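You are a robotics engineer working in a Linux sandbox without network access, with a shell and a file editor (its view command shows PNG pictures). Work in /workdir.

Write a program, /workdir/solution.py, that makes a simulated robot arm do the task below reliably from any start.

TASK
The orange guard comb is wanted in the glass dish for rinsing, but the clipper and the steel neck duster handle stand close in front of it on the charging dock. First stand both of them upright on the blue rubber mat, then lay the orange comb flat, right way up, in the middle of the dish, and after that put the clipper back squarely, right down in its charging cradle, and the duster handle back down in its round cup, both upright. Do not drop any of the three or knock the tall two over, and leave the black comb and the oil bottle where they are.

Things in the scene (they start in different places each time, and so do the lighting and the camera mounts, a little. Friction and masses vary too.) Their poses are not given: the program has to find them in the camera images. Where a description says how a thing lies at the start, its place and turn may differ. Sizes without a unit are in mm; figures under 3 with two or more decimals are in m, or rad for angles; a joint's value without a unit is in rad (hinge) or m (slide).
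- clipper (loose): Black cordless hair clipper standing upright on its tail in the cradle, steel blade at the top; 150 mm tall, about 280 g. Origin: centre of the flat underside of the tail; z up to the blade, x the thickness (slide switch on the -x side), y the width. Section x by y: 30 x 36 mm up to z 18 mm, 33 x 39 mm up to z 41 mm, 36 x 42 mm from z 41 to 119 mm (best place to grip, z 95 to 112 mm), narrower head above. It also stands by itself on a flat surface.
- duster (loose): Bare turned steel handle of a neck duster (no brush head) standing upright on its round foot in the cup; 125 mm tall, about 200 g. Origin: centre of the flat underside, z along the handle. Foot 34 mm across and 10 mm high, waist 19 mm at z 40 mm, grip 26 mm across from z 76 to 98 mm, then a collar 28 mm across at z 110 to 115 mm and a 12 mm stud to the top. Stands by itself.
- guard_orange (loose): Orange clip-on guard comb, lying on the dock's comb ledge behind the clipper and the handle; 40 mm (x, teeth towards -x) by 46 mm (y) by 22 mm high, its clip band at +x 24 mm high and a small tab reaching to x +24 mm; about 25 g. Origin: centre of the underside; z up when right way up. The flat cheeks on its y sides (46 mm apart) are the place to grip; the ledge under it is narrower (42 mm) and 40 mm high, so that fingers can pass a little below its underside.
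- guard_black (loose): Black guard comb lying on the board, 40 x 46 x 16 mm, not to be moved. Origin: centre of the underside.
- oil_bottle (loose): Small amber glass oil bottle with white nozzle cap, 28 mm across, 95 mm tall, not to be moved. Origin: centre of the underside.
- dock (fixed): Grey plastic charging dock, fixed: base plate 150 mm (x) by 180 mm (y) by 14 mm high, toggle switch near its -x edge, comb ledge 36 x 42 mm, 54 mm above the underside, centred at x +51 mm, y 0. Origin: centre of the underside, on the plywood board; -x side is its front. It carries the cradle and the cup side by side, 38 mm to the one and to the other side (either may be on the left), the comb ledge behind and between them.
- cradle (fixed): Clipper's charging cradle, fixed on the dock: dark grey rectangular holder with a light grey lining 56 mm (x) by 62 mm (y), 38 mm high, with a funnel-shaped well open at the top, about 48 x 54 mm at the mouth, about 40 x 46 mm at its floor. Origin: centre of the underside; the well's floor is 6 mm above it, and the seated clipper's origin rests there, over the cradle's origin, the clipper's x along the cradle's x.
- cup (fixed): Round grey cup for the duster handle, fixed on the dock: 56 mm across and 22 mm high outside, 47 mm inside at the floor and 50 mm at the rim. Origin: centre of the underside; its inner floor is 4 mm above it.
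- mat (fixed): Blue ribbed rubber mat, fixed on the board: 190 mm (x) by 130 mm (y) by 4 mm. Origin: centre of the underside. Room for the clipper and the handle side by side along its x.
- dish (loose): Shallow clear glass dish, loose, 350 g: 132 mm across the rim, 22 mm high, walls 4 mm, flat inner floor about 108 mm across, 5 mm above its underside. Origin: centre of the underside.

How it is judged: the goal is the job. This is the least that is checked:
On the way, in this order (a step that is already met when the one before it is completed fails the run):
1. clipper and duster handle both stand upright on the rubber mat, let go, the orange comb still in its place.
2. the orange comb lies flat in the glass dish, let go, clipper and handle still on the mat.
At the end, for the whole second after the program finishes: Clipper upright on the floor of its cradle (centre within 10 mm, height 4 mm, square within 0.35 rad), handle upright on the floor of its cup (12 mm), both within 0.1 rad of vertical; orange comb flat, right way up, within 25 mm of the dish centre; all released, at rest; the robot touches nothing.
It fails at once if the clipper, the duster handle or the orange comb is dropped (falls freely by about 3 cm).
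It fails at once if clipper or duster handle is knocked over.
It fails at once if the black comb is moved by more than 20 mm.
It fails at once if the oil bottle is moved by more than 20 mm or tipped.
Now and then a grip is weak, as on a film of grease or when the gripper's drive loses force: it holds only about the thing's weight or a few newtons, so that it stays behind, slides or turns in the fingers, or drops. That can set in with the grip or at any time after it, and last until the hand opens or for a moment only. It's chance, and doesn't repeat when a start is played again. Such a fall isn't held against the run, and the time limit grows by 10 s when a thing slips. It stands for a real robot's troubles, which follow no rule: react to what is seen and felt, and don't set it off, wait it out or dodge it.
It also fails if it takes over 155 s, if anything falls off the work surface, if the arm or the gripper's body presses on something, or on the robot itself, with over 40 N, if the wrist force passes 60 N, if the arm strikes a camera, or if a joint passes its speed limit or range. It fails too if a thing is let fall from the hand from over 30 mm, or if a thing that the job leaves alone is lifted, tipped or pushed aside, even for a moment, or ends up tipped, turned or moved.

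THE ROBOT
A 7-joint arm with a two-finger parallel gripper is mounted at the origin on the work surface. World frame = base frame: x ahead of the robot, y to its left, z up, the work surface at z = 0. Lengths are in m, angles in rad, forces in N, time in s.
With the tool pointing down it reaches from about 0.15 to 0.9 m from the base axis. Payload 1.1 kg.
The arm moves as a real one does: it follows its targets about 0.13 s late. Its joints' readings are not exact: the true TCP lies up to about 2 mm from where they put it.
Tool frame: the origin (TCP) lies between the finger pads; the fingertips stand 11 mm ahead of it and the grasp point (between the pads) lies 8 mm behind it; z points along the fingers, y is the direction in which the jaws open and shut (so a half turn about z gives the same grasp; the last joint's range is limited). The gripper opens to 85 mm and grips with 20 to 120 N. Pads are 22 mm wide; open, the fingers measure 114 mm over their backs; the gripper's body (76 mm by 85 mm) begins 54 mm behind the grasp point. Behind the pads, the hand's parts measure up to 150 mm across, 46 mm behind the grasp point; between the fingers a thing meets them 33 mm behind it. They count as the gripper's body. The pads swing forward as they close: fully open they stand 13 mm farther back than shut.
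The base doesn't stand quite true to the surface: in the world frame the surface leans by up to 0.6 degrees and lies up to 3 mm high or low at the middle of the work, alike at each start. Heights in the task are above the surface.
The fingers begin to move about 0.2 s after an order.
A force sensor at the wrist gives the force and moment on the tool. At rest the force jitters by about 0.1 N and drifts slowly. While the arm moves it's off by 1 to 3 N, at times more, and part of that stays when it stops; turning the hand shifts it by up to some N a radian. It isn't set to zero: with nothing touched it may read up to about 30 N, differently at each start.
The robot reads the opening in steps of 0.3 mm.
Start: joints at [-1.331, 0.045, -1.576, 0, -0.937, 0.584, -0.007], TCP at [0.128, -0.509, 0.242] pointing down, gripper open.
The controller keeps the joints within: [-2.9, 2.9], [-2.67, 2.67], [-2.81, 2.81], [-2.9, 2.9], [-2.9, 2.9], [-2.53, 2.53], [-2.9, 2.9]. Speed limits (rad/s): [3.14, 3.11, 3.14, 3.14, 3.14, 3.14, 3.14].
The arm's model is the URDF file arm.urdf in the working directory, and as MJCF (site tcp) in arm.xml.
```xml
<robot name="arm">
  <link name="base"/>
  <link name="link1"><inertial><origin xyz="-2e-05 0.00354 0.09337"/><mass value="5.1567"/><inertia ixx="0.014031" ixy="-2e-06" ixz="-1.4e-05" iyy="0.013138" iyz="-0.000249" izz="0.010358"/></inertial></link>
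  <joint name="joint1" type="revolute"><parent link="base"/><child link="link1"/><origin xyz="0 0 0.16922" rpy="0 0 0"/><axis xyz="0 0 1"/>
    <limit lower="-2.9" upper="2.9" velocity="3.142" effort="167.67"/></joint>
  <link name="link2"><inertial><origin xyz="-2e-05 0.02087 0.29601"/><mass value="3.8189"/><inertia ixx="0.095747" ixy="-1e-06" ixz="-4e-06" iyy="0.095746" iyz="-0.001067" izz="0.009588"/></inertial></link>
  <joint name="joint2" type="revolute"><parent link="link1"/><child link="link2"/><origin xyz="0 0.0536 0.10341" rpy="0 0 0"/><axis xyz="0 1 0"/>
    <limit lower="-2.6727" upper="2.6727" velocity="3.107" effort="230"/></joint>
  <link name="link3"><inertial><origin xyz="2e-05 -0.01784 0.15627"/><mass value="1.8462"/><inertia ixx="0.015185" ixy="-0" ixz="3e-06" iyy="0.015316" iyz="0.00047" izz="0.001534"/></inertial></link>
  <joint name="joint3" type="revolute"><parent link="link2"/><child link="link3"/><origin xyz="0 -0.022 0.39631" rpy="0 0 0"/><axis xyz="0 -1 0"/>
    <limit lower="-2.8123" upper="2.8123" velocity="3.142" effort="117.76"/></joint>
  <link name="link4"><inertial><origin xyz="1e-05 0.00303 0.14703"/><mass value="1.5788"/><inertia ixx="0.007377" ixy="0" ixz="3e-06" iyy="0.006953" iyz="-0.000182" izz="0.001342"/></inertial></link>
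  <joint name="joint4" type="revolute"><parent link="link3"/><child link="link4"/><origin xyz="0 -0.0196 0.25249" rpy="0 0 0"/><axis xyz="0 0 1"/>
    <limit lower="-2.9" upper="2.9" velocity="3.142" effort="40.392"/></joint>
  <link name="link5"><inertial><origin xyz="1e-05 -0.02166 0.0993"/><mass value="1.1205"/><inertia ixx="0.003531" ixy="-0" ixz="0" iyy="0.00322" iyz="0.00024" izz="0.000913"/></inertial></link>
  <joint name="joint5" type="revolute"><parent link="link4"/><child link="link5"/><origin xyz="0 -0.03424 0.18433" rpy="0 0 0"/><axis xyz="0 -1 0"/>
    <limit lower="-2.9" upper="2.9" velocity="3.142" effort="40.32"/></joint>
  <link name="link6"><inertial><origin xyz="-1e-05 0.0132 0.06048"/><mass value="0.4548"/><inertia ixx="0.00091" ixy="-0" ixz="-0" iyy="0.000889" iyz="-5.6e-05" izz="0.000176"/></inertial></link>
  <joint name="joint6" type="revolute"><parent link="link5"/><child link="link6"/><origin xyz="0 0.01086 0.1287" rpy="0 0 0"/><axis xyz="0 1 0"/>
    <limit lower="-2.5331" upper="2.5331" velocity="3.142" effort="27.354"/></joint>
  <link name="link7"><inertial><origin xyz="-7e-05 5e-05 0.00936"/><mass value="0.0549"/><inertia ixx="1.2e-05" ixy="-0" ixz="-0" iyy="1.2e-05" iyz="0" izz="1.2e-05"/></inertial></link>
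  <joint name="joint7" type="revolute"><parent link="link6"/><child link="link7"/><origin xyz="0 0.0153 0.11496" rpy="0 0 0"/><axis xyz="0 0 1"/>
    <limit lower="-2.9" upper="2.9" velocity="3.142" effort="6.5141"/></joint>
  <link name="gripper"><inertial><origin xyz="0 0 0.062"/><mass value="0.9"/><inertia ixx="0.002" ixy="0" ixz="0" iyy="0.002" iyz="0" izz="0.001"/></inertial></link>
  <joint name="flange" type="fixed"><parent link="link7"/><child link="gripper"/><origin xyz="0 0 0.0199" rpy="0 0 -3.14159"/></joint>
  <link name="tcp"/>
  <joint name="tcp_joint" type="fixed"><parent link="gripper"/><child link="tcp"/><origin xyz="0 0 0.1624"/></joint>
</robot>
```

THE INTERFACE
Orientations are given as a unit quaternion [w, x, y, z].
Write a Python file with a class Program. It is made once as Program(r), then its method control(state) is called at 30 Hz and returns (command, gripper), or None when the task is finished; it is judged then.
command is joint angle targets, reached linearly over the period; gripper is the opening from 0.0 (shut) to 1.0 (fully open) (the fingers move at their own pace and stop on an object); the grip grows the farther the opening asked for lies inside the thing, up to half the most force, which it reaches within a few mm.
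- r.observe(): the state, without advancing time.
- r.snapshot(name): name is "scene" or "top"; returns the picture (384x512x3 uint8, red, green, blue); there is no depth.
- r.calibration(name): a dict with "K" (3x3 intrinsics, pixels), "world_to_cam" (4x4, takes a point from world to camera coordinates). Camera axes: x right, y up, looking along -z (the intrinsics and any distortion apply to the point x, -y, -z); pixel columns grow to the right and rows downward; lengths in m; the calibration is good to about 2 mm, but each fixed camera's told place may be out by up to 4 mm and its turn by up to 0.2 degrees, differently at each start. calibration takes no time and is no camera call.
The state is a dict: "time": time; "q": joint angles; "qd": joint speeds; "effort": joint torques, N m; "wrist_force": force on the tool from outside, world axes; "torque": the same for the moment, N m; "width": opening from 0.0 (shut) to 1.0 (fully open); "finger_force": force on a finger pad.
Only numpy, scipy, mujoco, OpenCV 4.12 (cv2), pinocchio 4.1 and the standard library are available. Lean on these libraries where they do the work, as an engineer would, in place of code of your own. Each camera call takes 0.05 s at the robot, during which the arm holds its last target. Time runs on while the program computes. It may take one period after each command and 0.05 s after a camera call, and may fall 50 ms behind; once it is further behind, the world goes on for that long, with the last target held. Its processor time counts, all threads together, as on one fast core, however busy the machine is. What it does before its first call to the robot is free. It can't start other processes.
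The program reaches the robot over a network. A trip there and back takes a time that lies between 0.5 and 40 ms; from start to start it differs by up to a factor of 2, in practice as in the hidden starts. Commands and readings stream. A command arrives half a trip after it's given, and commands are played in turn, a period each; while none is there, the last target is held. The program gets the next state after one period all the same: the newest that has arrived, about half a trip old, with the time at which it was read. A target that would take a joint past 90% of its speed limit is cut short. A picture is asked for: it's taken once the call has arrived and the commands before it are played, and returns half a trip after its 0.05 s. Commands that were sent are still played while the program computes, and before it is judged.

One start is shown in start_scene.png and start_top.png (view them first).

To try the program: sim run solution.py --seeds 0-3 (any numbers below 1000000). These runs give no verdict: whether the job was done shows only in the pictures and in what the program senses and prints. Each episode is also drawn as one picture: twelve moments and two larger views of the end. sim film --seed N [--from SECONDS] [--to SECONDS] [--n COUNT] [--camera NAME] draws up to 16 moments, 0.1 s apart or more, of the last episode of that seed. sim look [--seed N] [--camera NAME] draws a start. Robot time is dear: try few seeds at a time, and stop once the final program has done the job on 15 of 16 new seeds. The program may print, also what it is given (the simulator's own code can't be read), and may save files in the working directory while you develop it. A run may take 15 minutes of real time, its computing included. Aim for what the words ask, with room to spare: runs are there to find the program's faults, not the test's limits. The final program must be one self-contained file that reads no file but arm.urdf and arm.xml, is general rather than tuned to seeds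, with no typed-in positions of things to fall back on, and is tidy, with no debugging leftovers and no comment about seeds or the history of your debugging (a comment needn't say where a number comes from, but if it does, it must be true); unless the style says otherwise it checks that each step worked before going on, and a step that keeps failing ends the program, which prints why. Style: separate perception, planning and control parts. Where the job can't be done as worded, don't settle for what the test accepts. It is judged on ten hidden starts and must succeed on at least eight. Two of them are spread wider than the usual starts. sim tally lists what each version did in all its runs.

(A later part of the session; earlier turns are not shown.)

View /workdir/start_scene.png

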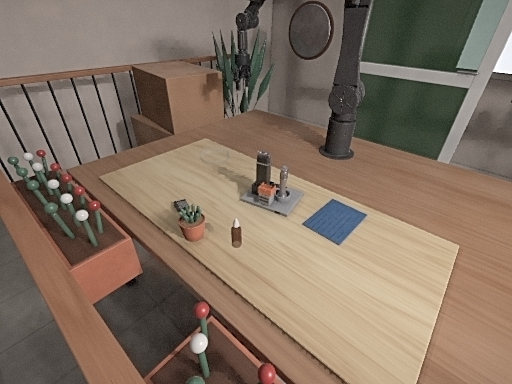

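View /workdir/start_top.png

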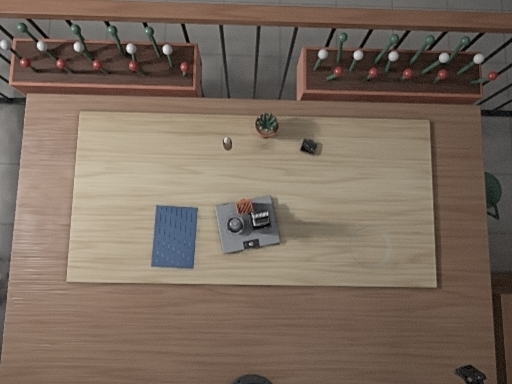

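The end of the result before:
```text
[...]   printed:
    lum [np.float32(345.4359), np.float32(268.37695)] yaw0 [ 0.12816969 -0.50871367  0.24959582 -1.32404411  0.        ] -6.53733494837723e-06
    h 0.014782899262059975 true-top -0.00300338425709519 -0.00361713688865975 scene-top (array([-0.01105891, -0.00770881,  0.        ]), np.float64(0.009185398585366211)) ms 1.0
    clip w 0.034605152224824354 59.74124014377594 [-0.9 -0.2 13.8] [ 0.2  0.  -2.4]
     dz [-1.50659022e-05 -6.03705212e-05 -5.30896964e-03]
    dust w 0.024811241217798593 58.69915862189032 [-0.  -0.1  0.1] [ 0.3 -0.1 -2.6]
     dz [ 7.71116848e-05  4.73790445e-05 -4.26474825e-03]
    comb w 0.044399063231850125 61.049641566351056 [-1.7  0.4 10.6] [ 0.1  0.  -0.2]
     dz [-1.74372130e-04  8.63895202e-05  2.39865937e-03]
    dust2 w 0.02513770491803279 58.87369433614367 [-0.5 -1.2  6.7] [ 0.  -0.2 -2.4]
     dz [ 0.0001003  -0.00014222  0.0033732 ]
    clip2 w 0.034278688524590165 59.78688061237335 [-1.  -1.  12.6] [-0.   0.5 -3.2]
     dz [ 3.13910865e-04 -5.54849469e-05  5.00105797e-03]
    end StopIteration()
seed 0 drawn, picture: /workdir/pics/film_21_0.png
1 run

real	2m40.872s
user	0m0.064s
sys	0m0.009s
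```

View /workdir/pics/film_21_0.png

```bash
cd /workdir; python -c "import matplotlib" ; cat > dev/pl.py <<'E'
import pickle,sys,numpy as np,glob
log,pics,info=pickle.load(open(sys.argv[1],'rb'))
for i,(tag,st,pose,pt,op) in enumerate(log):
    if any(tag==t for t in sys.argv[3:]) and i%int(sys.argv[2])==0:
        print(tag,'%.2f'%st['time'],(pose[:3]*1e3).round(1),((pt-pose[:3])*1e3).round(1),'F',(st['wrist_force']-log[0][1]['wrist_force']).round(1),'T',(st['torque']-log[0][1]['torque']).round(2),'w %.1f/%.1f ff %.1f'%(st['width']*85,op*1e3,st['finger_force']))
E
python dev/pl.py data/e1_*.pkl 2 tz tx 'clip close' 'clip lift' 'clip carry' 'clip touch' 'clip open'
```

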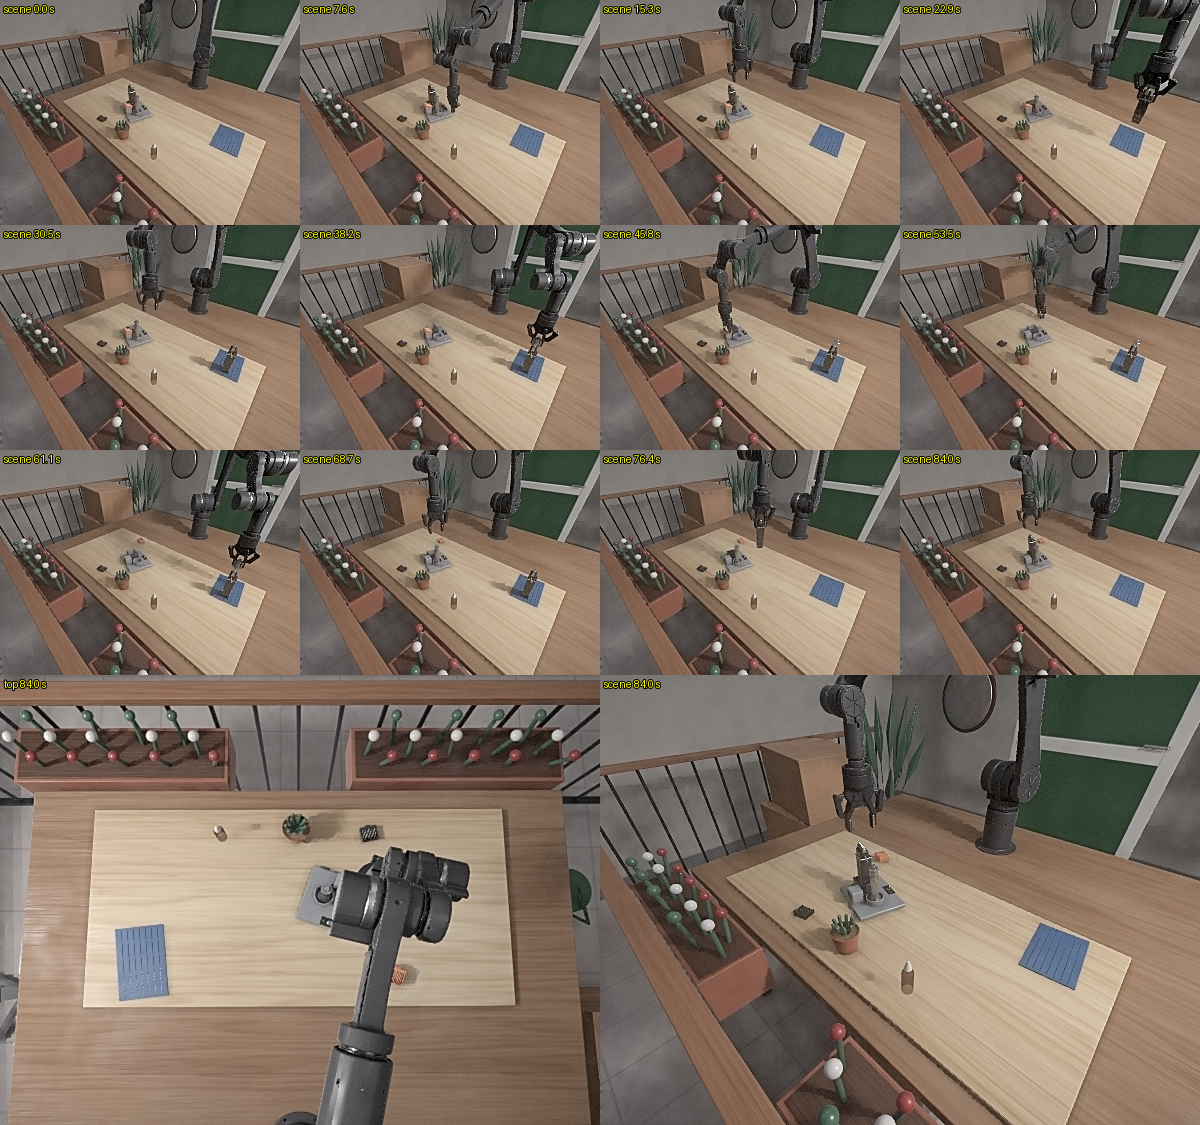

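```text
tz 3.67 [580.4 -19.4  63. ] [-0.8 -0.4  1.6] F [-1.5 -0.1 -0.8] T [-0.08  0.02 -0.02] w 0.0/0.0 ff 0.0
tz 3.74 [580.4 -19.4  63. ] [ 0.  -0.3  1. ] F [-1.4 -0.2 -0.3] T [-0.08  0.02 -0.03] w 0.0/0.0 ff 0.0
tz 3.81 [580.4 -19.4  63. ] [ 0.7 -0.2  1.1] F [-1.1 -0.4 -0.3] T [-0.09  0.01 -0.02] w 0.0/0.0 ff 0.0
tz 3.88 [580.4 -19.4  63. ] [ 0.8 -0.1  1.1] F [-1.1 -0.4 -0.1] T [-0.08  0.01 -0.03] w 0.0/0.0 ff 0.0
tz 3.94 [580.4 -19.4  63. ] [ 0.7 -0.   1. ] F [-1.4 -0.1 -0.3] T [-0.07  0.02 -0.03] w 0.0/0.0 ff 0.0
tz 4.01 [580.4 -19.4  63. ] [ 0.5 -0.   0.8] F [-1.3  0.  -0.1] T [-0.08  0.02 -0.03] w 0.0/0.0 ff 0.0
tz 4.08 [580.4 -19.4  62.3] [0.3 0.  1.3] F [-1.4 -0.  -0. ] T [-0.08  0.03 -0.03] w 0.0/0.0 ff 0.0
tz 4.14 [580.4 -19.4  61.7] [0.3 0.  1.8] F [-1.4 -0.2 -0.1] T [-0.06  0.03 -0.03] w 0.0/0.0 ff 0.0
tz 4.21 [580.4 -19.4  61. ] [0.4 0.  2.3] F [-1.1  0.   0. ] T [-0.06  0.01 -0.02] w 0.0/0.0 ff 0.0
tz 4.28 [580.4 -19.4  60.3] [0.3 0.  2.3] F [-0.9 -0.1  0. ] T [-0.08  0.   -0.04] w 0.0/0.0 ff 0.0
tz 4.34 [580.4 -19.4  59.7] [0.2 0.  2.1] F [-1.4 -0.2 -0.6] T [-0.08  0.02 -0.02] w 0.0/0.0 ff 0.0
tz 4.41 [580.4 -19.4  59. ] [0.  0.  1.8] F [-1.5  0.  -0.4] T [-0.08  0.02 -0.03] w 0.0/0.0 ff 0.0
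tz 4.47 [580.4 -19.4  58.3] [0.  0.  1.7] F [-1.  -0.  -0.3] T [-0.07  0.01 -0.04] w 0.0/0.0 ff 0.0
tz 4.54 [580.4 -19.4  57.7] [0.  0.  1.6] F [-1.1 -0.1 -0. ] T [-0.08  0.02 -0.04] w 0.0/0.0 ff 0.0
tz 4.61 [580.4 -19.4  57. ] [0.  0.  1.6] F [-1.3 -0.1 -0. ] T [-0.08  0.03 -0.03] w 0.0/0.0 ff 0.0
tz 4.67 [580.4 -19.4  56.3] [0.  0.  1.6] F [-1.4 -0.2 -0.2] T [-0.07  0.02 -0.02] w 0.0/0.0 ff 0.0
tz 4.74 [580.4 -19.4  55.7] [0.  0.  1.6] F [-1.3 -0.3 -0. ] T [-0.06  0.02 -0.03] w 0.0/0.0 ff 0.0
tz 4.81 [580.4 -19.4  55. ] [-0.   0.   1.6] F [-1.4 -0.4 -0.1] T [-0.09  0.01 -0.03] w 0.0/0.0 ff 0.0
tz 4.88 [580.4 -19.4  54.3] [0.  0.  1.6] F [-1.3 -0.4 -0.2] T [-0.08  0.02 -0.03] w 0.0/0.0 ff 0.0
tz 4.94 [580.4 -19.4  53.7] [0.  0.  1.6] F [-1.1 -0.  -0.2] T [-0.08  0.01 -0.05] w 0.0/0.0 ff 0.0
tz 5.01 [580.4 -19.4  53. ] [-0.   0.   1.5] F [-1.2 -0.3 -0.3] T [-0.08  0.02 -0.02] w 0.0/0.0 ff 0.0
tz 5.08 [580.4 -19.4  52.3] [0.  0.  1.6] F [-1.1 -0.5 -0.2] T [-0.09  0.02 -0.04] w 0.0/0.0 ff 0.0
tz 5.14 [580.4 -19.4  51.7] [0.  0.  1.6] F [-1.5 -0.5 -0.5] T [-0.08  0.02 -0.05] w 0.0/0.0 ff 0.0
tz 5.21 [580.4 -19.4  51. ] [-0.   0.   1.5] F [-1.4 -0.6  0. ] T [-0.09  0.01 -0.03] w 0.0/0.0 ff 0.0
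tz 5.28 [580.4 -19.4  50.3] [0.  0.  1.6] F [-1.3 -0.5  0. ] T [-0.08  0.01 -0.04] w 0.0/0.0 ff 0.0
tz 5.34 [580.4 -19.4  49.7] [0.  0.  1.6] F [-1.2 -0.2 -0.1] T [-0.08  0.02 -0.03] w 0.0/0.0 ff 0.0
tz 5.41 [580.4 -19.4  49. ] [0.  0.  1.6] F [-1.2 -0.  -0.1] T [-0.09  0.   -0.03] w 0.0/0.0 ff 0.0
tz 5.47 [580.4 -19.4  48.3] [-0.   0.   1.6] F [-1.2 -0.3  0. ] T [-0.08  0.01 -0.03] w 0.0/0.0 ff 0.0
tz 5.54 [580.4 -19.4  47.7] [-0.   0.   1.6] F [-1.1 -0.4 -0.1] T [-0.08  0.02 -0.04] w 0.0/0.0 ff 0.0
tz 5.61 [580.4 -19.4  47. ] [-0.   0.   1.5] F [-1.2 -0.1  0. ] T [-0.08  0.01 -0.03] w 0.0/0.0 ff 0.0
tz 5.67 [580.4 -19.4  46.3] [0.  0.  1.6] F [-1.  -0.3  0.3] T [-0.09  0.01 -0.04] w 0.0/0.0 ff 0.2
tz 5.74 [580.4 -19.3  47.8] [-0. -0. -0.] F [-3.3 -0.5 11.1] T [-0.14  0.47 -0.05] w 0.0/0.0 ff 5.6
tz 5.81 [580.4 -19.3  47.8] [-0.  0.  0.] F [-3.4 -0.3 10.6] T [-0.13  0.47 -0.03] w 0.0/0.0 ff 5.4
tz 5.88 [580.4 -19.3  47.8] [-0.  0. -0.] F [-3.5 -0.5 10.7] T [-0.12  0.47 -0.04] w 0.0/0.0 ff 5.4
tz 5.94 [580.4 -19.3  47.8] [0. 0. 0.] F [-3.5 -0.4 10.6] T [-0.12  0.47 -0.04] w 0.0/0.0 ff 5.4
tx 6.67 [557.2 -11.4  40.8] [-0.2  0.2  6.6] F [-1.1 -0.   0.3] T [-0.06 -0.01 -0.02] w 0.0/0.0 ff 0.0
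tx 6.74 [557.2 -11.4  40.8] [0.1 0.2 3.8] F [-1.3 -0.1 -0.3] T [-0.08  0.02 -0.04] w 0.0/0.0 ff 0.0
tx 6.81 [557.2 -11.4  40.8] [-0.1  0.2  2. ] F [-1.5 -0.3 -0.5] T [-0.08  0.02 -0.02] w 0.0/0.0 ff 0.0
tx 6.88 [557.2 -11.4  40.8] [-0.   0.2  1.2] F [-1.3  0.  -0.2] T [-0.08  0.02 -0.03] w 0.0/0.0 ff 0.0
tx 6.94 [557.2 -11.4  40.8] [0.1 0.2 0.9] F [-1.3  0.1 -0. ] T [-0.06  0.   -0.02] w 0.0/0.0 ff 0.0
tx 7.01 [557.2 -11.4  40.8] [0.1 0.2 0.6] F [-1.4 -0.1 -0.1] T [-0.08  0.02 -0.04] w 0.0/0.0 ff 0.0
tx 7.08 [557.5 -11.5  40.8] [-0.2  0.3  0.5] F [-1.4 -0.  -0.1] T [-0.08  0.02 -0.03] w 0.0/0.0 ff 0.0
tx 7.14 [558.2 -11.7  40.8] [-0.9  0.5  0.3] F [-1.4  0.1  0.1] T [-0.08  0.02 -0.02] w 0.0/0.0 ff 0.0
tx 7.21 [558.8 -12.   40.8] [-1.4  0.8  0. ] F [-1.4  0.1 -0. ] T [-0.07  0.01 -0.03] w 0.0/0.0 ff 0.0
tx 7.28 [559.4 -12.2  40.8] [-1.7  1.  -0.4] F [-1.  -0.  -0.3] T [-0.07  0.02 -0.03] w 0.0/0.0 ff 0.0
tx 7.34 [560.  -12.4  40.8] [-2.2  1.2 -1.1] F [-1.  -0.4 -0.2] T [-0.08  0.   -0.03] w 0.0/0.0 ff 0.0
tx 7.41 [560.7 -12.6  40.8] [-2.9  1.4 -1.8] F [-1.3 -0.2 -0.2] T [-0.09  0.   -0.05] w 0.0/0.0 ff 0.0
tx 7.47 [561.3 -12.8  40.8] [-3.5  1.6 -1.9] F [-1.1 -0.2 -0.5] T [-0.08  0.03 -0.03] w 0.0/0.0 ff 0.0
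tx 7.54 [561.9 -13.1  40.8] [-3.1  1.6 -1.6] F [-0.9  0.3 -0.2] T [-0.07 -0.   -0.04] w 0.0/0.0 ff 0.0
tx 7.61 [562.6 -13.3  40.8] [-2.4  1.4 -1. ] F [-1.   0.  -0.3] T [-0.08  0.   -0.02] w 0.0/0.0 ff 0.0
tx 7.67 [563.2 -13.5  40.8] [-2.   1.2 -0.6] F [-1.2  0.1 -0.2] T [-0.06 -0.   -0.04] w 0.0/0.0 ff 0.0
tx 7.74 [563.8 -13.7  40.8] [-1.8  1.  -0.4] F [-1.   0.2 -0.3] T [-0.07  0.01 -0.04] w 0.0/0.0 ff 0.0
tx 7.81 [564.5 -13.9  40.8] [-1.7  0.8 -0.3] F [-0.8  0.1 -0.4] T [-0.08  0.01 -0.04] w 0.0/0.0 ff 0.0
tx 7.88 [565.1 -14.2  40.8] [-1.6  0.7 -0.2] F [-0.9  0.1 -0. ] T [-0.08  0.01 -0.03] w 0.0/0.0 ff 0.0
tx 7.94 [565.7 -14.4  40.8] [-1.6  0.6 -0.1] F [-1.1 -0.  -0.2] T [-0.09  0.01 -0.03] w 0.0/0.0 ff 0.0
tx 8.01 [566.3 -14.6  40.8] [-1.5  0.6 -0.1] F [-1.2 -0.2 -0.1] T [-0.08  0.01 -0.03] w 0.0/0.0 ff 0.0
tx 8.07 [567.  -14.8  40.8] [-1.5  0.6 -0.1] F [-0.9  0.2 -0.2] T [-0.07  0.01 -0.02] w 0.0/0.0 ff 0.0
tx 8.14 [567.6 -15.   40.8] [-2.   0.6 -0.1] F [-3.2  2.4  2.2] T [ 0.36  0.39 -0.01] w -0.0/0.0 ff 1.4
tx 8.21 [565.7 -14.4  40.7] [0. 0. 0.] F [-5.8  3.4  4.3] T [ 0.55  0.83 -0.02] w -0.0/0.0 ff 2.7
tx 8.28 [565.7 -14.4  40.7] [ 0. -0. -0.] F [-7.2  4.3  6.3] T [0.71 1.1  0.  ] w -0.0/0.0 ff 3.6
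tx 8.34 [565.7 -14.4  40.7] [ 0. -0. -0.] F [-7.2  4.2  6.3] T [ 0.7   1.05 -0.01] w -0.0/0.0 ff 3.5
tx 8.41 [565.7 -14.4  40.7] [ 0. -0. -0.] F [-7.2  4.1  6.2] T [ 0.7   1.06 -0.01] w -0.0/0.0 ff 3.5
tx 8.47 [565.7 -14.4  40.7] [ 0. -0. -0.] F [-7.1  4.1  6.3] T [ 0.7   1.06 -0.02] w -0.0/0.0 ff 3.5
clip close 17.07 [ 614.  -136.8  153.8] [-0.2 -0.2 -0.5] F [-1.3 -1.5 -0.3] T [-0.1 -0.1 -0.1] w 64.0/60.7 ff 0.0
clip close 17.14 [ 614.  -136.8  153.8] [-0.2 -0.2 -0.5] F [-1.2 -1.5 -0.2] T [-0.11 -0.11 -0.08] w 64.0/57.3 ff 0.0
clip close 17.21 [ 614.  -136.8  153.8] [-0.2 -0.2 -0.5] F [-1.2 -1.6 -0.3] T [-0.1  -0.11 -0.08] w 64.0/54.0 ff 0.0
clip close 17.27 [ 614.  -136.8  153.8] [-0.2 -0.2 -0.5] F [-1.2 -1.6 -0.3] T [-0.12 -0.1  -0.09] w 62.7/50.7 ff 0.0
clip close 17.34 [ 614.  -136.8  153.8] [-0.2 -0.2 -0.5] F [-1.2 -1.6 -0.3] T [-0.09 -0.11 -0.08] w 59.4/47.3 ff 0.0
clip close 17.41 [ 614.  -136.8  153.8] [-0.2 -0.1 -0.5] F [-1.1 -1.7 -0.5] T [-0.11 -0.11 -0.1 ] w 56.2/44.0 ff 0.0
clip close 17.48 [ 614.  -136.8  153.8] [-0.2 -0.  -0.5] F [-1.3 -1.8 -0.4] T [-0.12 -0.1  -0.07] w 52.6/40.7 ff 0.0
clip close 17.54 [ 614.  -136.8  153.8] [-0.2  0.  -0.5] F [-1.3 -2.  -0.3] T [-0.12 -0.11 -0.07] w 49.3/37.3 ff 0.0
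clip close 17.61 [ 614.  -136.8  153.8] [-0.2  0.  -0.5] F [-1.5 -1.9 -0.4] T [-0.14 -0.11 -0.08] w 46.0/34.0 ff 0.0
clip close 17.68 [ 614.  -136.8  153.8] [-0.2  0.  -0.5] F [-1.4 -2.1 -0.5] T [-0.13 -0.12 -0.08] w 42.8/30.7 ff 0.0
clip close 17.74 [ 614.  -136.8  153.8] [-0.1 -0.  -0.5] F [-1.8 -1.9 -0.1] T [-0.11 -0.08 -0.08] w 39.5/27.3 ff 0.0
clip close 17.81 [ 614.  -136.8  153.8] [ 0.1 -0.1 -0.4] F [-1.9 -2.   1.4] T [-0.22 -0.18 -0.08] w 35.9/24.0 ff 2.0
clip close 17.88 [ 614.  -136.8  153.8] [ 0.3 -0.1 -0.2] F [-2.8 -1.8 13.9] T [-0.05  0.31 -0.09] w 34.6/24.0 ff 59.8
clip close 17.94 [ 614.  -136.8  153.8] [ 0.3 -0.1 -0.2] F [-2.2 -1.9 13.6] T [-0.02  0.31 -0.08] w 34.6/24.0 ff 59.6
clip close 18.01 [ 614.  -136.8  153.8] [ 0.3 -0.1 -0.2] F [-2.2 -1.9 13.6] T [-0.03  0.32 -0.07] w 34.6/24.0 ff 59.6
clip close 18.07 [ 614.  -136.8  153.8] [ 0.3 -0.1 -0.2] F [-2.2 -1.8 13.6] T [-0.04  0.32 -0.07] w 34.6/24.0 ff 59.6
clip close 18.14 [ 614.  -136.8  153.8] [ 0.3 -0.1 -0.2] F [-2.2 -1.9 13.7] T [-0.03  0.32 -0.07] w 34.6/24.0 ff 59.6
clip close 18.21 [ 614.  -136.8  153.8] [ 0.3 -0.1 -0.2] F [-2.3 -1.8 13.5] T [-0.03  0.33 -0.08] w 34.6/24.0 ff 59.6
clip close 18.27 [ 614.  -136.8  153.8] [ 0.3 -0.1 -0.2] F [-2.3 -1.8 13.5] T [-0.03  0.33 -0.08] w 34.6/24.0 ff 59.6
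clip close 18.34 [ 614.  -136.8  153.8] [ 0.3 -0.1 -0.2] F [-2.2 -1.9 13.5] T [-0.01  0.32 -0.08] w 34.6/24.0 ff 59.6
clip close 18.41 [ 614.  -136.8  153.8] [ 0.3 -0.1 -0.2] F [-2.2 -1.9 13.5] T [-0.02  0.32 -0.08] w 34.6/24.0 ff 59.6
clip close 18.48 [ 614.  -136.8  153.8] [ 0.3 -0.1 -0.2] F [-2.2 -1.9 13.5] T [-0.03  0.33 -0.07] w 34.6/24.0 ff 59.6
clip close 18.54 [ 614.  -136.8  153.8] [ 0.3 -0.1 -0.2] F [-2.2 -1.9 13.5] T [-0.04  0.31 -0.09] w 34.6/24.0 ff 59.6
clip lift 18.61 [ 614.  -136.8  153.9] [ 0.3 -0.1 -0.4] F [-2.3 -2.  13.6] T [-0.03  0.32 -0.08] w 34.6/24.0 ff 59.6
clip lift 18.68 [ 614.  -136.8  154.8] [ 0.3 -0.1 -1.3] F [-2.2 -1.9 13.6] T [-0.03  0.31 -0.08] w 34.6/24.0 ff 59.6
clip lift 18.74 [ 614.  -136.8  157. ] [ 0.3 -0.1 -3.5] F [-2.7 -1.8 11.8] T [ 0.01  0.41 -0.08] w 34.6/24.0 ff 59.6
clip lift 18.81 [ 614.  -136.8  160.9] [ 0.3 -0.1 -7.3] F [-2.3 -1.6  4.8] T [-0.02  0.3  -0.09] w 34.6/24.0 ff 58.9
clip lift 18.88 [ 614.  -136.8  166.6] [ -0.   -0.  -12.8] F [-0.9 -1.8 -3.3] T [-0.13 -0.15 -0.07] w 34.6/24.0 ff 59.7
clip lift 18.94 [ 614.  -136.8  174. ] [ -1.    0.2 -18.7] F [-1.2 -1.7 -3.7] T [-0.12 -0.07 -0.09] w 34.6/24.0 ff 59.7
clip lift 19.01 [ 614.  -136.8  183.2] [ -1.2   0.2 -22.9] F [-1.5 -2.1 -3.9] T [-0.12 -0.1  -0.09] w 34.6/24.0 ff 59.7
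clip lift 19.07 [ 614.  -136.8  193.7] [ -0.9   0.2 -25.4] F [-1.7 -2.  -3.7] T [-0.13 -0.1  -0.08] w 34.6/24.0 ff 59.7
clip lift 19.14 [ 614.  -136.8  205.3] [ -0.3   0.  -27.1] F [-1.5 -2.2 -2.9] T [-0.11 -0.11 -0.08] w 34.6/24.0 ff 59.7
clip lift 19.21 [ 614.  -136.8  217.5] [  0.1  -0.  -28.2] F [-1.1 -1.6 -2.4] T [-0.12 -0.12 -0.1 ] w 34.6/24.0 ff 59.7
clip lift 19.27 [ 614.  -136.8  230. ] [  0.3  -0.1 -28.8] F [-1.7 -1.8 -3.1] T [-0.11 -0.12 -0.09] w 34.6/24.0 ff 59.7
clip lift 19.34 [ 614.  -136.8  242.3] [  0.4  -0.1 -28.7] F [-1.3 -2.1 -4. ] T [-0.12 -0.1  -0.08] w 34.6/24.0 ff 59.7
clip lift 19.41 [ 614.  -136.8  253.9] [  0.4  -0.1 -27.7] F [-1.  -1.8 -3.2] T [-0.11 -0.12 -0.07] w 34.6/24.0 ff 59.7
clip lift 19.48 [ 614.  -136.8  264.4] [  0.5  -0.1 -25.8] F [-1.6 -1.8 -2.7] T [-0.13 -0.09 -0.08] w 34.6/24.0 ff 59.7
clip lift 19.54 [ 614.  -136.8  273.5] [  0.5  -0.1 -23.1] F [-1.  -1.8 -2.2] T [-0.11 -0.11 -0.09] w 34.6/24.0 ff 59.7
clip lift 19.61 [ 614.  -136.8  281. ] [  0.5  -0.1 -19.8] F [-0.8 -1.1 -2.8] T [-0.11 -0.11 -0.09] w 34.6/24.0 ff 59.7
clip lift 19.68 [ 614.  -136.8  286.7] [  0.5  -0.1 -15.9] F [-1.5 -1.6 -2.7] T [-0.13 -0.09 -0.08] w 34.6/24.0 ff 59.7
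clip lift 19.74 [ 614.  -136.8  290.5] [  0.5  -0.1 -11.9] F [-1.6 -1.7 -2.2] T [-0.12 -0.11 -0.08] w 34.6/24.0 ff 59.7
clip lift 19.81 [ 614.  -136.8  292.7] [ 0.4 -0.1 -8. ] F [-1.2 -2.  -2.5] T [-0.13 -0.1  -0.09] w 34.6/24.0 ff 59.7
clip lift 19.88 [ 614.  -136.8  293.6] [ 0.3 -0.1 -4.6] F [-1.7 -1.9 -2.7] T [-0.1  -0.1  -0.08] w 34.6/24.0 ff 59.7
clip lift 19.94 [ 614.  -136.8  293.8] [ 0.2 -0.1 -2.1] F [-1.3 -1.8 -2.3] T [-0.12 -0.11 -0.09] w 34.6/24.0 ff 59.7
clip lift 20.01 [ 614.  -136.8  293.8] [ 0.  -0.  -0.6] F [-1.1 -1.6 -2.5] T [-0.12 -0.12 -0.09] w 34.6/24.0 ff 59.7
clip lift 20.07 [ 614.  -136.8  293.8] [-0.4  0.2  0.1] F [-0.9 -1.3 -2.6] T [-0.11 -0.11 -0.09] w 34.6/24.0 ff 59.7
clip lift 20.14 [ 614.  -136.8  293.8] [-0.7  0.3  0.3] F [-1.1 -1.6 -2.5] T [-0.1  -0.09 -0.08] w 34.6/24.0 ff 59.7
clip lift 20.21 [ 614.  -136.8  293.8] [-0.8  0.3  0.3] F [-1.1 -1.4 -2.6] T [-0.1  -0.11 -0.09] w 34.6/24.0 ff 59.7
clip lift 20.27 [ 614.  -136.8  293.8] [-0.8  0.3  0.4] F [-1.1 -1.6 -2.7] T [-0.11 -0.12 -0.09] w 34.6/24.0 ff 59.7
clip lift 20.34 [ 614.  -136.8  293.8] [-0.8  0.3  0.4] F [-1.  -1.7 -2.6] T [-0.13 -0.11 -0.09] w 34.6/24.0 ff 59.7
clip carry 20.41 [ 614.  -136.8  293.8] [-0.7  0.3  0.5] F [-1.1 -1.5 -2.6] T [-0.12 -0.12 -0.08] w 34.6/24.0 ff 59.7
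clip carry 20.48 [ 613.9 -136.   293.8] [-0.5 -0.5  0.5] F [-0.8 -1.7 -2.6] T [-0.12 -0.12 -0.1 ] w 34.6/24.0 ff 59.7
clip carry 20.54 [ 613.5 -133.5  293.8] [ 0.1 -3.1  0.6] F [-0.8 -1.8 -2.5] T [-0.12 -0.12 -0.08] w 34.6/24.0 ff 59.7
clip carry 20.61 [ 612.6 -128.2  293.8] [ 0.9 -8.4  0.6] F [-0.7 -1.6 -2.8] T [-0.12 -0.12 -0.09] w 34.6/24.0 ff 59.7
clip carry 20.68 [ 611.1 -119.5  293.8] [  2.3 -16.2   0.4] F [-0.9 -2.6 -3.1] T [-0.22 -0.1  -0.08] w 34.6/24.0 ff 59.8
clip carry 20.74 [ 609.1 -107.   293.8] [  4.9 -24.8   0.7] F [-1.4 -3.  -2.9] T [-0.24 -0.13 -0.09] w 34.6/24.0 ff 59.8
clip carry 20.81 [606.3 -90.6 293.8] [  7.  -33.7   1.1] F [-1.6 -3.2 -2.3] T [-0.23 -0.12 -0.09] w 34.6/24.0 ff 59.8
clip carry 20.88 [602.9 -70.2 293.8] [  8.7 -42.9   1.1] F [-0.7 -3.  -2.8] T [-0.21 -0.11 -0.08] w 34.6/24.0 ff 59.8
clip carry 20.94 [598.9 -46.  293.8] [ 10.3 -52.1   1.1] F [-1.5 -3.7 -2.6] T [-0.24 -0.13 -0.08] w 34.6/24.0 ff 59.8
clip carry 21.01 [594.3 -18.3 293.8] [ 11.9 -60.9   1.2] F [-1.7 -2.5 -2.9] T [-0.24 -0.11 -0.08] w 34.6/24.0 ff 59.8
clip carry 21.07 [589.2  12.5 293.8] [ 13.4 -68.8   1.3] F [-0.1 -3.  -2.7] T [-0.21 -0.1  -0.09] w 34.6/24.0 ff 59.8
clip carry 21.14 [583.6  45.7 293.8] [ 14.7 -75.7   1.4] F [-0.9 -1.3 -2.4] T [-0.2  -0.11 -0.09] w 34.6/24.0 ff 59.8
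clip carry 21.21 [577.8  80.9 293.8] [ 15.9 -81.2   1.6] F [-0.4 -3.1 -1.5] T [-0.2  -0.1  -0.08] w 34.6/24.0 ff 59.8
clip carry 21.27 [571.7 117.4 293.8] [ 16.7 -85.2   1.8] F [-1.1 -1.2 -2.2] T [-0.17 -0.08 -0.09] w 34.6/24.0 ff 59.8
clip carry 21.34 [565.6 154.3 293.8] [ 17.1 -87.6   1.9] F [-0.9 -2.1 -2.1] T [-0.17 -0.08 -0.09] w 34.6/24.0 ff 59.8
clip carry 21.41 [559.5 191.  293.8] [ 17.  -88.4   1.9] F [-1.2 -0.  -2.2] T [-0.15 -0.07 -0.08] w 34.6/24.0 ff 59.8
clip carry 21.48 [553.5 226.8 293.8] [ 16.  -87.7   1.9] F [-1.4 -1.6 -2. ] T [-0.13 -0.09 -0.08] w 34.6/24.0 ff 59.8
clip carry 21.54 [547.8 261.  293.8] [ 14.4 -85.4   1.9] F [-2.9 -0.5 -1.9] T [-0.12 -0.02 -0.07] w 34.6/24.0 ff 59.8
clip carry 21.61 [542.5 292.9 293.8] [ 13.4 -81.3   2.1] F [-1.7  0.1 -2.7] T [-0.11 -0.01 -0.07] w 34.6/24.0 ff 59.8
clip carry 21.68 [537.7 321.9 293.8] [ 12.5 -75.7   2.2] F [-2.1 -0.1 -2.3] T [-0.07 -0.02 -0.08] w 34.6/24.0 ff 59.9
clip carry 21.74 [533.4 347.6 293.8] [ 11.3 -68.7   2.2] F [-1.3  0.3 -2.5] T [-0.05 -0.03 -0.07] w 34.6/24.0 ff 59.9
clip carry 21.81 [529.8 369.6 293.8] [  9.9 -60.6   2.1] F [-1.   0.4 -2.9] T [-0.05 -0.02 -0.08] w 34.6/24.0 ff 59.9
clip carry 21.88 [526.7 387.7 293.8] [  8.4 -51.7   1.9] F [-1.5 -0.4 -2.2] T [-0.04  0.01 -0.05] w 34.6/24.0 ff 59.9
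clip carry 21.94 [524.4 401.8 293.8] [  6.7 -42.4   1.7] F [-0.9  1.2 -1.8] T [-0.02  0.02 -0.06] w 34.6/24.0 ff 59.9
clip carry 22.01 [522.7 412.  293.8] [  5.1 -33.    1.6] F [-1.5  1.2 -2.2] T [-0.    0.02 -0.06] w 34.6/24.0 ff 59.9
clip carry 22.07 [521.6 418.6 293.8] [  3.6 -24.    1.4] F [-1.5 -0.  -2.1] T [-0.01  0.02 -0.05] w 34.6/24.0 ff 59.9
clip carry 22.14 [521.  422.3 293.8] [  2.3 -15.8   1.3] F [-1.2  0.4 -2.7] T [-0.04  0.01 -0.06] w 34.6/24.0 ff 59.9
clip carry 22.21 [520.8 423.6 293.8] [ 1.7 -8.6  1.4] F [-1.6  0.3 -3.1] T [-0.04  0.03 -0.05] w 34.6/24.0 ff 59.9
clip carry 22.27 [520.7 423.8 293.8] [ 1.6 -3.4  1.6] F [-1.5  0.3 -2.4] T [-0.04 -0.02 -0.04] w 34.6/24.0 ff 59.9
clip touch 24.81 [520.7 423.8 144.8] [0.1 0.3 0.3] F [-2.  -0.3 -2.4] T [-0.11 -0.01 -0.05] w 34.6/24.0 ff 59.8
clip touch 24.88 [520.7 423.8 144.8] [0.3 0.4 0.1] F [-1.8 -0.4 -2.5] T [-0.11 -0.   -0.04] w 34.6/24.0 ff 59.8
clip touch 24.94 [520.7 423.8 144.8] [0.4 0.5 0. ] F [-1.7 -0.4 -2.6] T [-0.11 -0.   -0.05] w 34.6/24.0 ff 59.8
clip touch 25.01 [520.7 423.8 144.8] [ 0.4  0.5 -0.1] F [-1.8 -0.5 -2.4] T [-0.12  0.01 -0.04] w 34.6/24.0 ff 59.8
clip touch 25.07 [520.7 423.8 144.8] [ 0.4  0.5 -0.1] F [-1.7 -0.6 -2.5] T [-0.13  0.   -0.05] w 34.6/24.0 ff 59.8
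clip touch 25.14 [520.7 423.8 144.8] [ 0.4  0.5 -0.1] F [-1.7 -0.6 -2.5] T [-0.11  0.   -0.05] w 34.6/24.0 ff 59.8
clip touch 25.21 [520.7 423.8 144.4] [0.4 0.5 0.3] F [-1.7 -0.5 -2.5] T [-0.12  0.   -0.05] w 34.6/24.0 ff 59.8
clip touch 25.27 [520.7 423.8 143.8] [0.3 0.4 0.9] F [-1.7 -0.6 -2.4] T [-0.12  0.   -0.05] w 34.6/24.0 ff 59.8
clip touch 25.34 [520.7 423.8 143.1] [0.2 0.4 1.4] F [-1.8 -0.4 -2.5] T [-0.12 -0.   -0.04] w 34.6/24.0 ff 59.8
clip touch 25.41 [520.7 423.8 142.4] [0.2 0.3 1.7] F [-1.4 -0.3 -2.5] T [-0.12 -0.02 -0.06] w 34.6/24.0 ff 59.8
clip touch 25.48 [520.7 423.8 141.8] [0.1 0.3 1.9] F [-1.4 -0.5 -2.4] T [-0.11  0.01 -0.06] w 34.6/24.0 ff 59.8
clip touch 25.54 [520.7 423.8 141.1] [0.1 0.2 1.9] F [-1.5 -0.7 -2.3] T [-0.11  0.01 -0.04] w 34.6/24.0 ff 59.8
clip touch 25.61 [520.7 423.8 140.4] [0.  0.2 1.8] F [-1.2 -0.8 -2.5] T [-0.12 -0.02 -0.05] w 34.6/24.0 ff 59.8
clip touch 25.68 [520.7 423.8 139.8] [-0.1  0.1  1.6] F [-1.4 -0.6 -2.3] T [-0.12 -0.   -0.04] w 34.6/24.0 ff 59.8
clip touch 25.74 [520.7 423.8 139.1] [-0.2  0.1  1.6] F [-1.4 -0.4 -2. ] T [-0.1  -0.   -0.07] w 34.6/24.0 ff 59.8
clip touch 25.81 [520.7 423.8 138.4] [-0.2 -0.   1.6] F [-1.5 -0.6 -2.1] T [-0.12 -0.   -0.06] w 34.6/24.0 ff 59.8
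clip touch 25.88 [520.7 423.8 137.8] [-0.3 -0.1  1.6] F [-1.6 -0.5 -2.2] T [-0.11 -0.02 -0.05] w 34.6/24.0 ff 59.8
clip touch 25.94 [520.7 423.8 137.1] [-0.3 -0.3  1.6] F [-1.2 -0.8 -2.3] T [-0.13 -0.01 -0.06] w 34.6/24.0 ff 59.8
clip touch 26.01 [520.7 423.8 136.4] [-0.3 -0.3  1.6] F [-1.5 -0.7 -1.9] T [-0.11 -0.01 -0.05] w 34.6/24.0 ff 59.8
clip touch 26.07 [520.7 423.8 135.8] [-0.4 -0.4  1.5] F [-1.2 -0.6 -2. ] T [-0.1  -0.02 -0.06] w 34.6/24.0 ff 59.8
clip touch 26.14 [520.7 423.8 135.1] [-0.5 -0.5  1.6] F [-1.1 -0.9 -2.6] T [-0.12 -0.02 -0.06] w 34.6/24.0 ff 59.8
clip touch 26.21 [520.7 423.8 134.4] [-0.5 -0.5  1.6] F [-1.6 -1.  -2.7] T [-0.14  0.01 -0.06] w 34.6/24.0 ff 59.8
clip touch 26.27 [520.7 423.8 133.8] [-0.4 -0.3  1.5] F [-1.6 -0.7 -2.7] T [-0.13 -0.01 -0.05] w 34.6/24.0 ff 59.8
clip touch 26.34 [520.7 423.8 133.1] [-0.2 -0.2  1.6] F [-1.5 -0.9 -2.8] T [-0.12 -0.   -0.05] w 34.6/24.0 ff 59.8
clip touch 26.41 [520.7 423.8 132.4] [-0.2 -0.2  1.6] F [-1.6 -0.9 -2.6] T [-0.13  0.01 -0.05] w 34.6/24.0 ff 59.8
clip touch 26.48 [520.7 423.8 131.8] [-0.1 -0.2  1.5] F [-1.7 -1.  -2.5] T [-0.13  0.   -0.06] w 34.6/24.0 ff 59.8
clip touch 26.54 [520.7 423.8 131.1] [-0.1 -0.1  1.6] F [-1.5 -0.6 -2.6] T [-0.13 -0.01 -0.06] w 34.6/24.0 ff 59.8
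clip touch 26.61 [520.7 423.7 132.5] [ 0.1  0.  -0. ] F [-2.2 -1.9  2.9] T [-0.48  0.18 -0.07] w 34.6/24.0 ff 60.4
clip touch 26.68 [520.7 423.7 132.5] [ 0.1  0.  -0. ] F [-2.4 -1.9  3.2] T [-0.49  0.19 -0.06] w 34.6/24.0 ff 60.5
clip touch 26.74 [520.7 423.7 132.5] [ 0.1  0.  -0. ] F [-2.5 -1.8  3.2] T [-0.48  0.18 -0.06] w 34.6/24.0 ff 60.5
clip open 26.81 [520.7 423.7 132.5] [ 0.1  0.  -0. ] F [-2.4 -1.9  3.2] T [-0.48  0.19 -0.07] w 34.6/27.3 ff 60.5
clip open 26.88 [520.7 423.7 132.5] [ 0.1  0.  -0. ] F [-2.4 -1.9  3.2] T [-0.49  0.19 -0.07] w 34.6/30.7 ff 60.5
clip open 26.94 [520.7 423.7 132.5] [ 0.1  0.  -0. ] F [-2.5 -1.8  3.2] T [-0.48  0.18 -0.08] w 34.6/34.0 ff 60.5
clip open 27.01 [520.7 423.7 132.5] [ 0.1  0.  -0. ] F [-2.4 -1.9  3.2] T [-0.49  0.21 -0.06] w 34.6/37.3 ff 60.5
clip open 27.07 [520.7 423.7 132.5] [ 0.1  0.  -0. ] F [-2.5 -1.9  3.2] T [-0.48  0.18 -0.06] w 34.6/40.7 ff 60.5
clip open 27.14 [520.7 423.7 132.5] [ 0.1  0.  -0. ] F [-2.5 -2.   3.1] T [-0.49  0.19 -0.06] w 34.6/44.0 ff 60.5
clip open 27.21 [520.7 423.7 132.5] [ 0.1  0.1 -0.2] F [-1.5 -1.  -2.2] T [-0.16 -0.07 -0.05] w 35.6/47.3 ff 19.2
clip open 27.27 [520.7 423.7 132.5] [ 0.1  0.1 -0.4] F [-1.2 -0.9 -0.3] T [-0.13 -0.03 -0.05] w 38.5/50.7 ff 0.0
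clip open 27.34 [520.7 423.7 132.5] [ 0.1  0.1 -0.4] F [-1.4 -0.7 -0.1] T [-0.13 -0.01 -0.05] w 41.8/54.0 ff 0.0
clip open 27.41 [520.7 423.7 132.5] [ 0.1  0.1 -0.4] F [-1.5 -0.8 -0. ] T [-0.11 -0.02 -0.06] w 45.4/57.3 ff 0.0
clip open 27.48 [520.7 423.7 132.5] [ 0.1  0.1 -0.4] F [-1.5 -0.6 -0.1] T [-0.13 -0.01 -0.04] w 48.6/60.7 ff 0.0
clip open 27.54 [520.7 423.7 132.5] [ 0.1  0.1 -0.4] F [-1.4 -0.7 -0.1] T [-0.12 -0.01 -0.05] w 51.9/61.0 ff 0.0
clip open 27.61 [520.7 423.7 132.5] [ 0.1  0.1 -0.4] F [-1.5 -0.7 -0.1] T [-0.11 -0.02 -0.06] w 55.2/61.0 ff 0.0
clip open 27.68 [520.7 423.7 132.5] [ 0.1  0.1 -0.4] F [-1.5 -0.6 -0.2] T [-0.12 -0.02 -0.05] w 58.8/61.0 ff 0.0
clip open 27.74 [520.7 423.7 132.5] [ 0.1  0.1 -0.4] F [-1.5 -0.8 -0.2] T [-0.12 -0.01 -0.05] w 61.0/61.0 ff 0.0
clip open 27.81 [520.7 423.7 132.5] [ 0.1  0.1 -0.4] F [-1.4 -0.7 -0.1] T [-0.12 -0.01 -0.06] w 61.0/61.0 ff 0.0
clip open 27.88 [520.7 423.7 132.5] [ 0.1  0.1 -0.4] F [-1.5 -0.7 -0.1] T [-0.12 -0.02 -0.05] w 61.0/61.0 ff 0.0
clip open 27.94 [520.7 423.7 132.5] [ 0.1  0.1 -0.4] F [-1.5 -0.8 -0.2] T [-0.12 -0.01 -0.06] w 61.0/61.0 ff 0.0
clip open 28.01 [520.7 423.7 132.5] [ 0.1  0.1 -0.4] F [-1.5 -0.9 -0.2] T [-0.13 -0.   -0.06] w 61.0/61.0 ff 0.0
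Traceback (most recent call last):
  File "<string>", line 1, in <module>
    import matplotlib
ModuleNotFoundError: No module named 'matplotlib'
```

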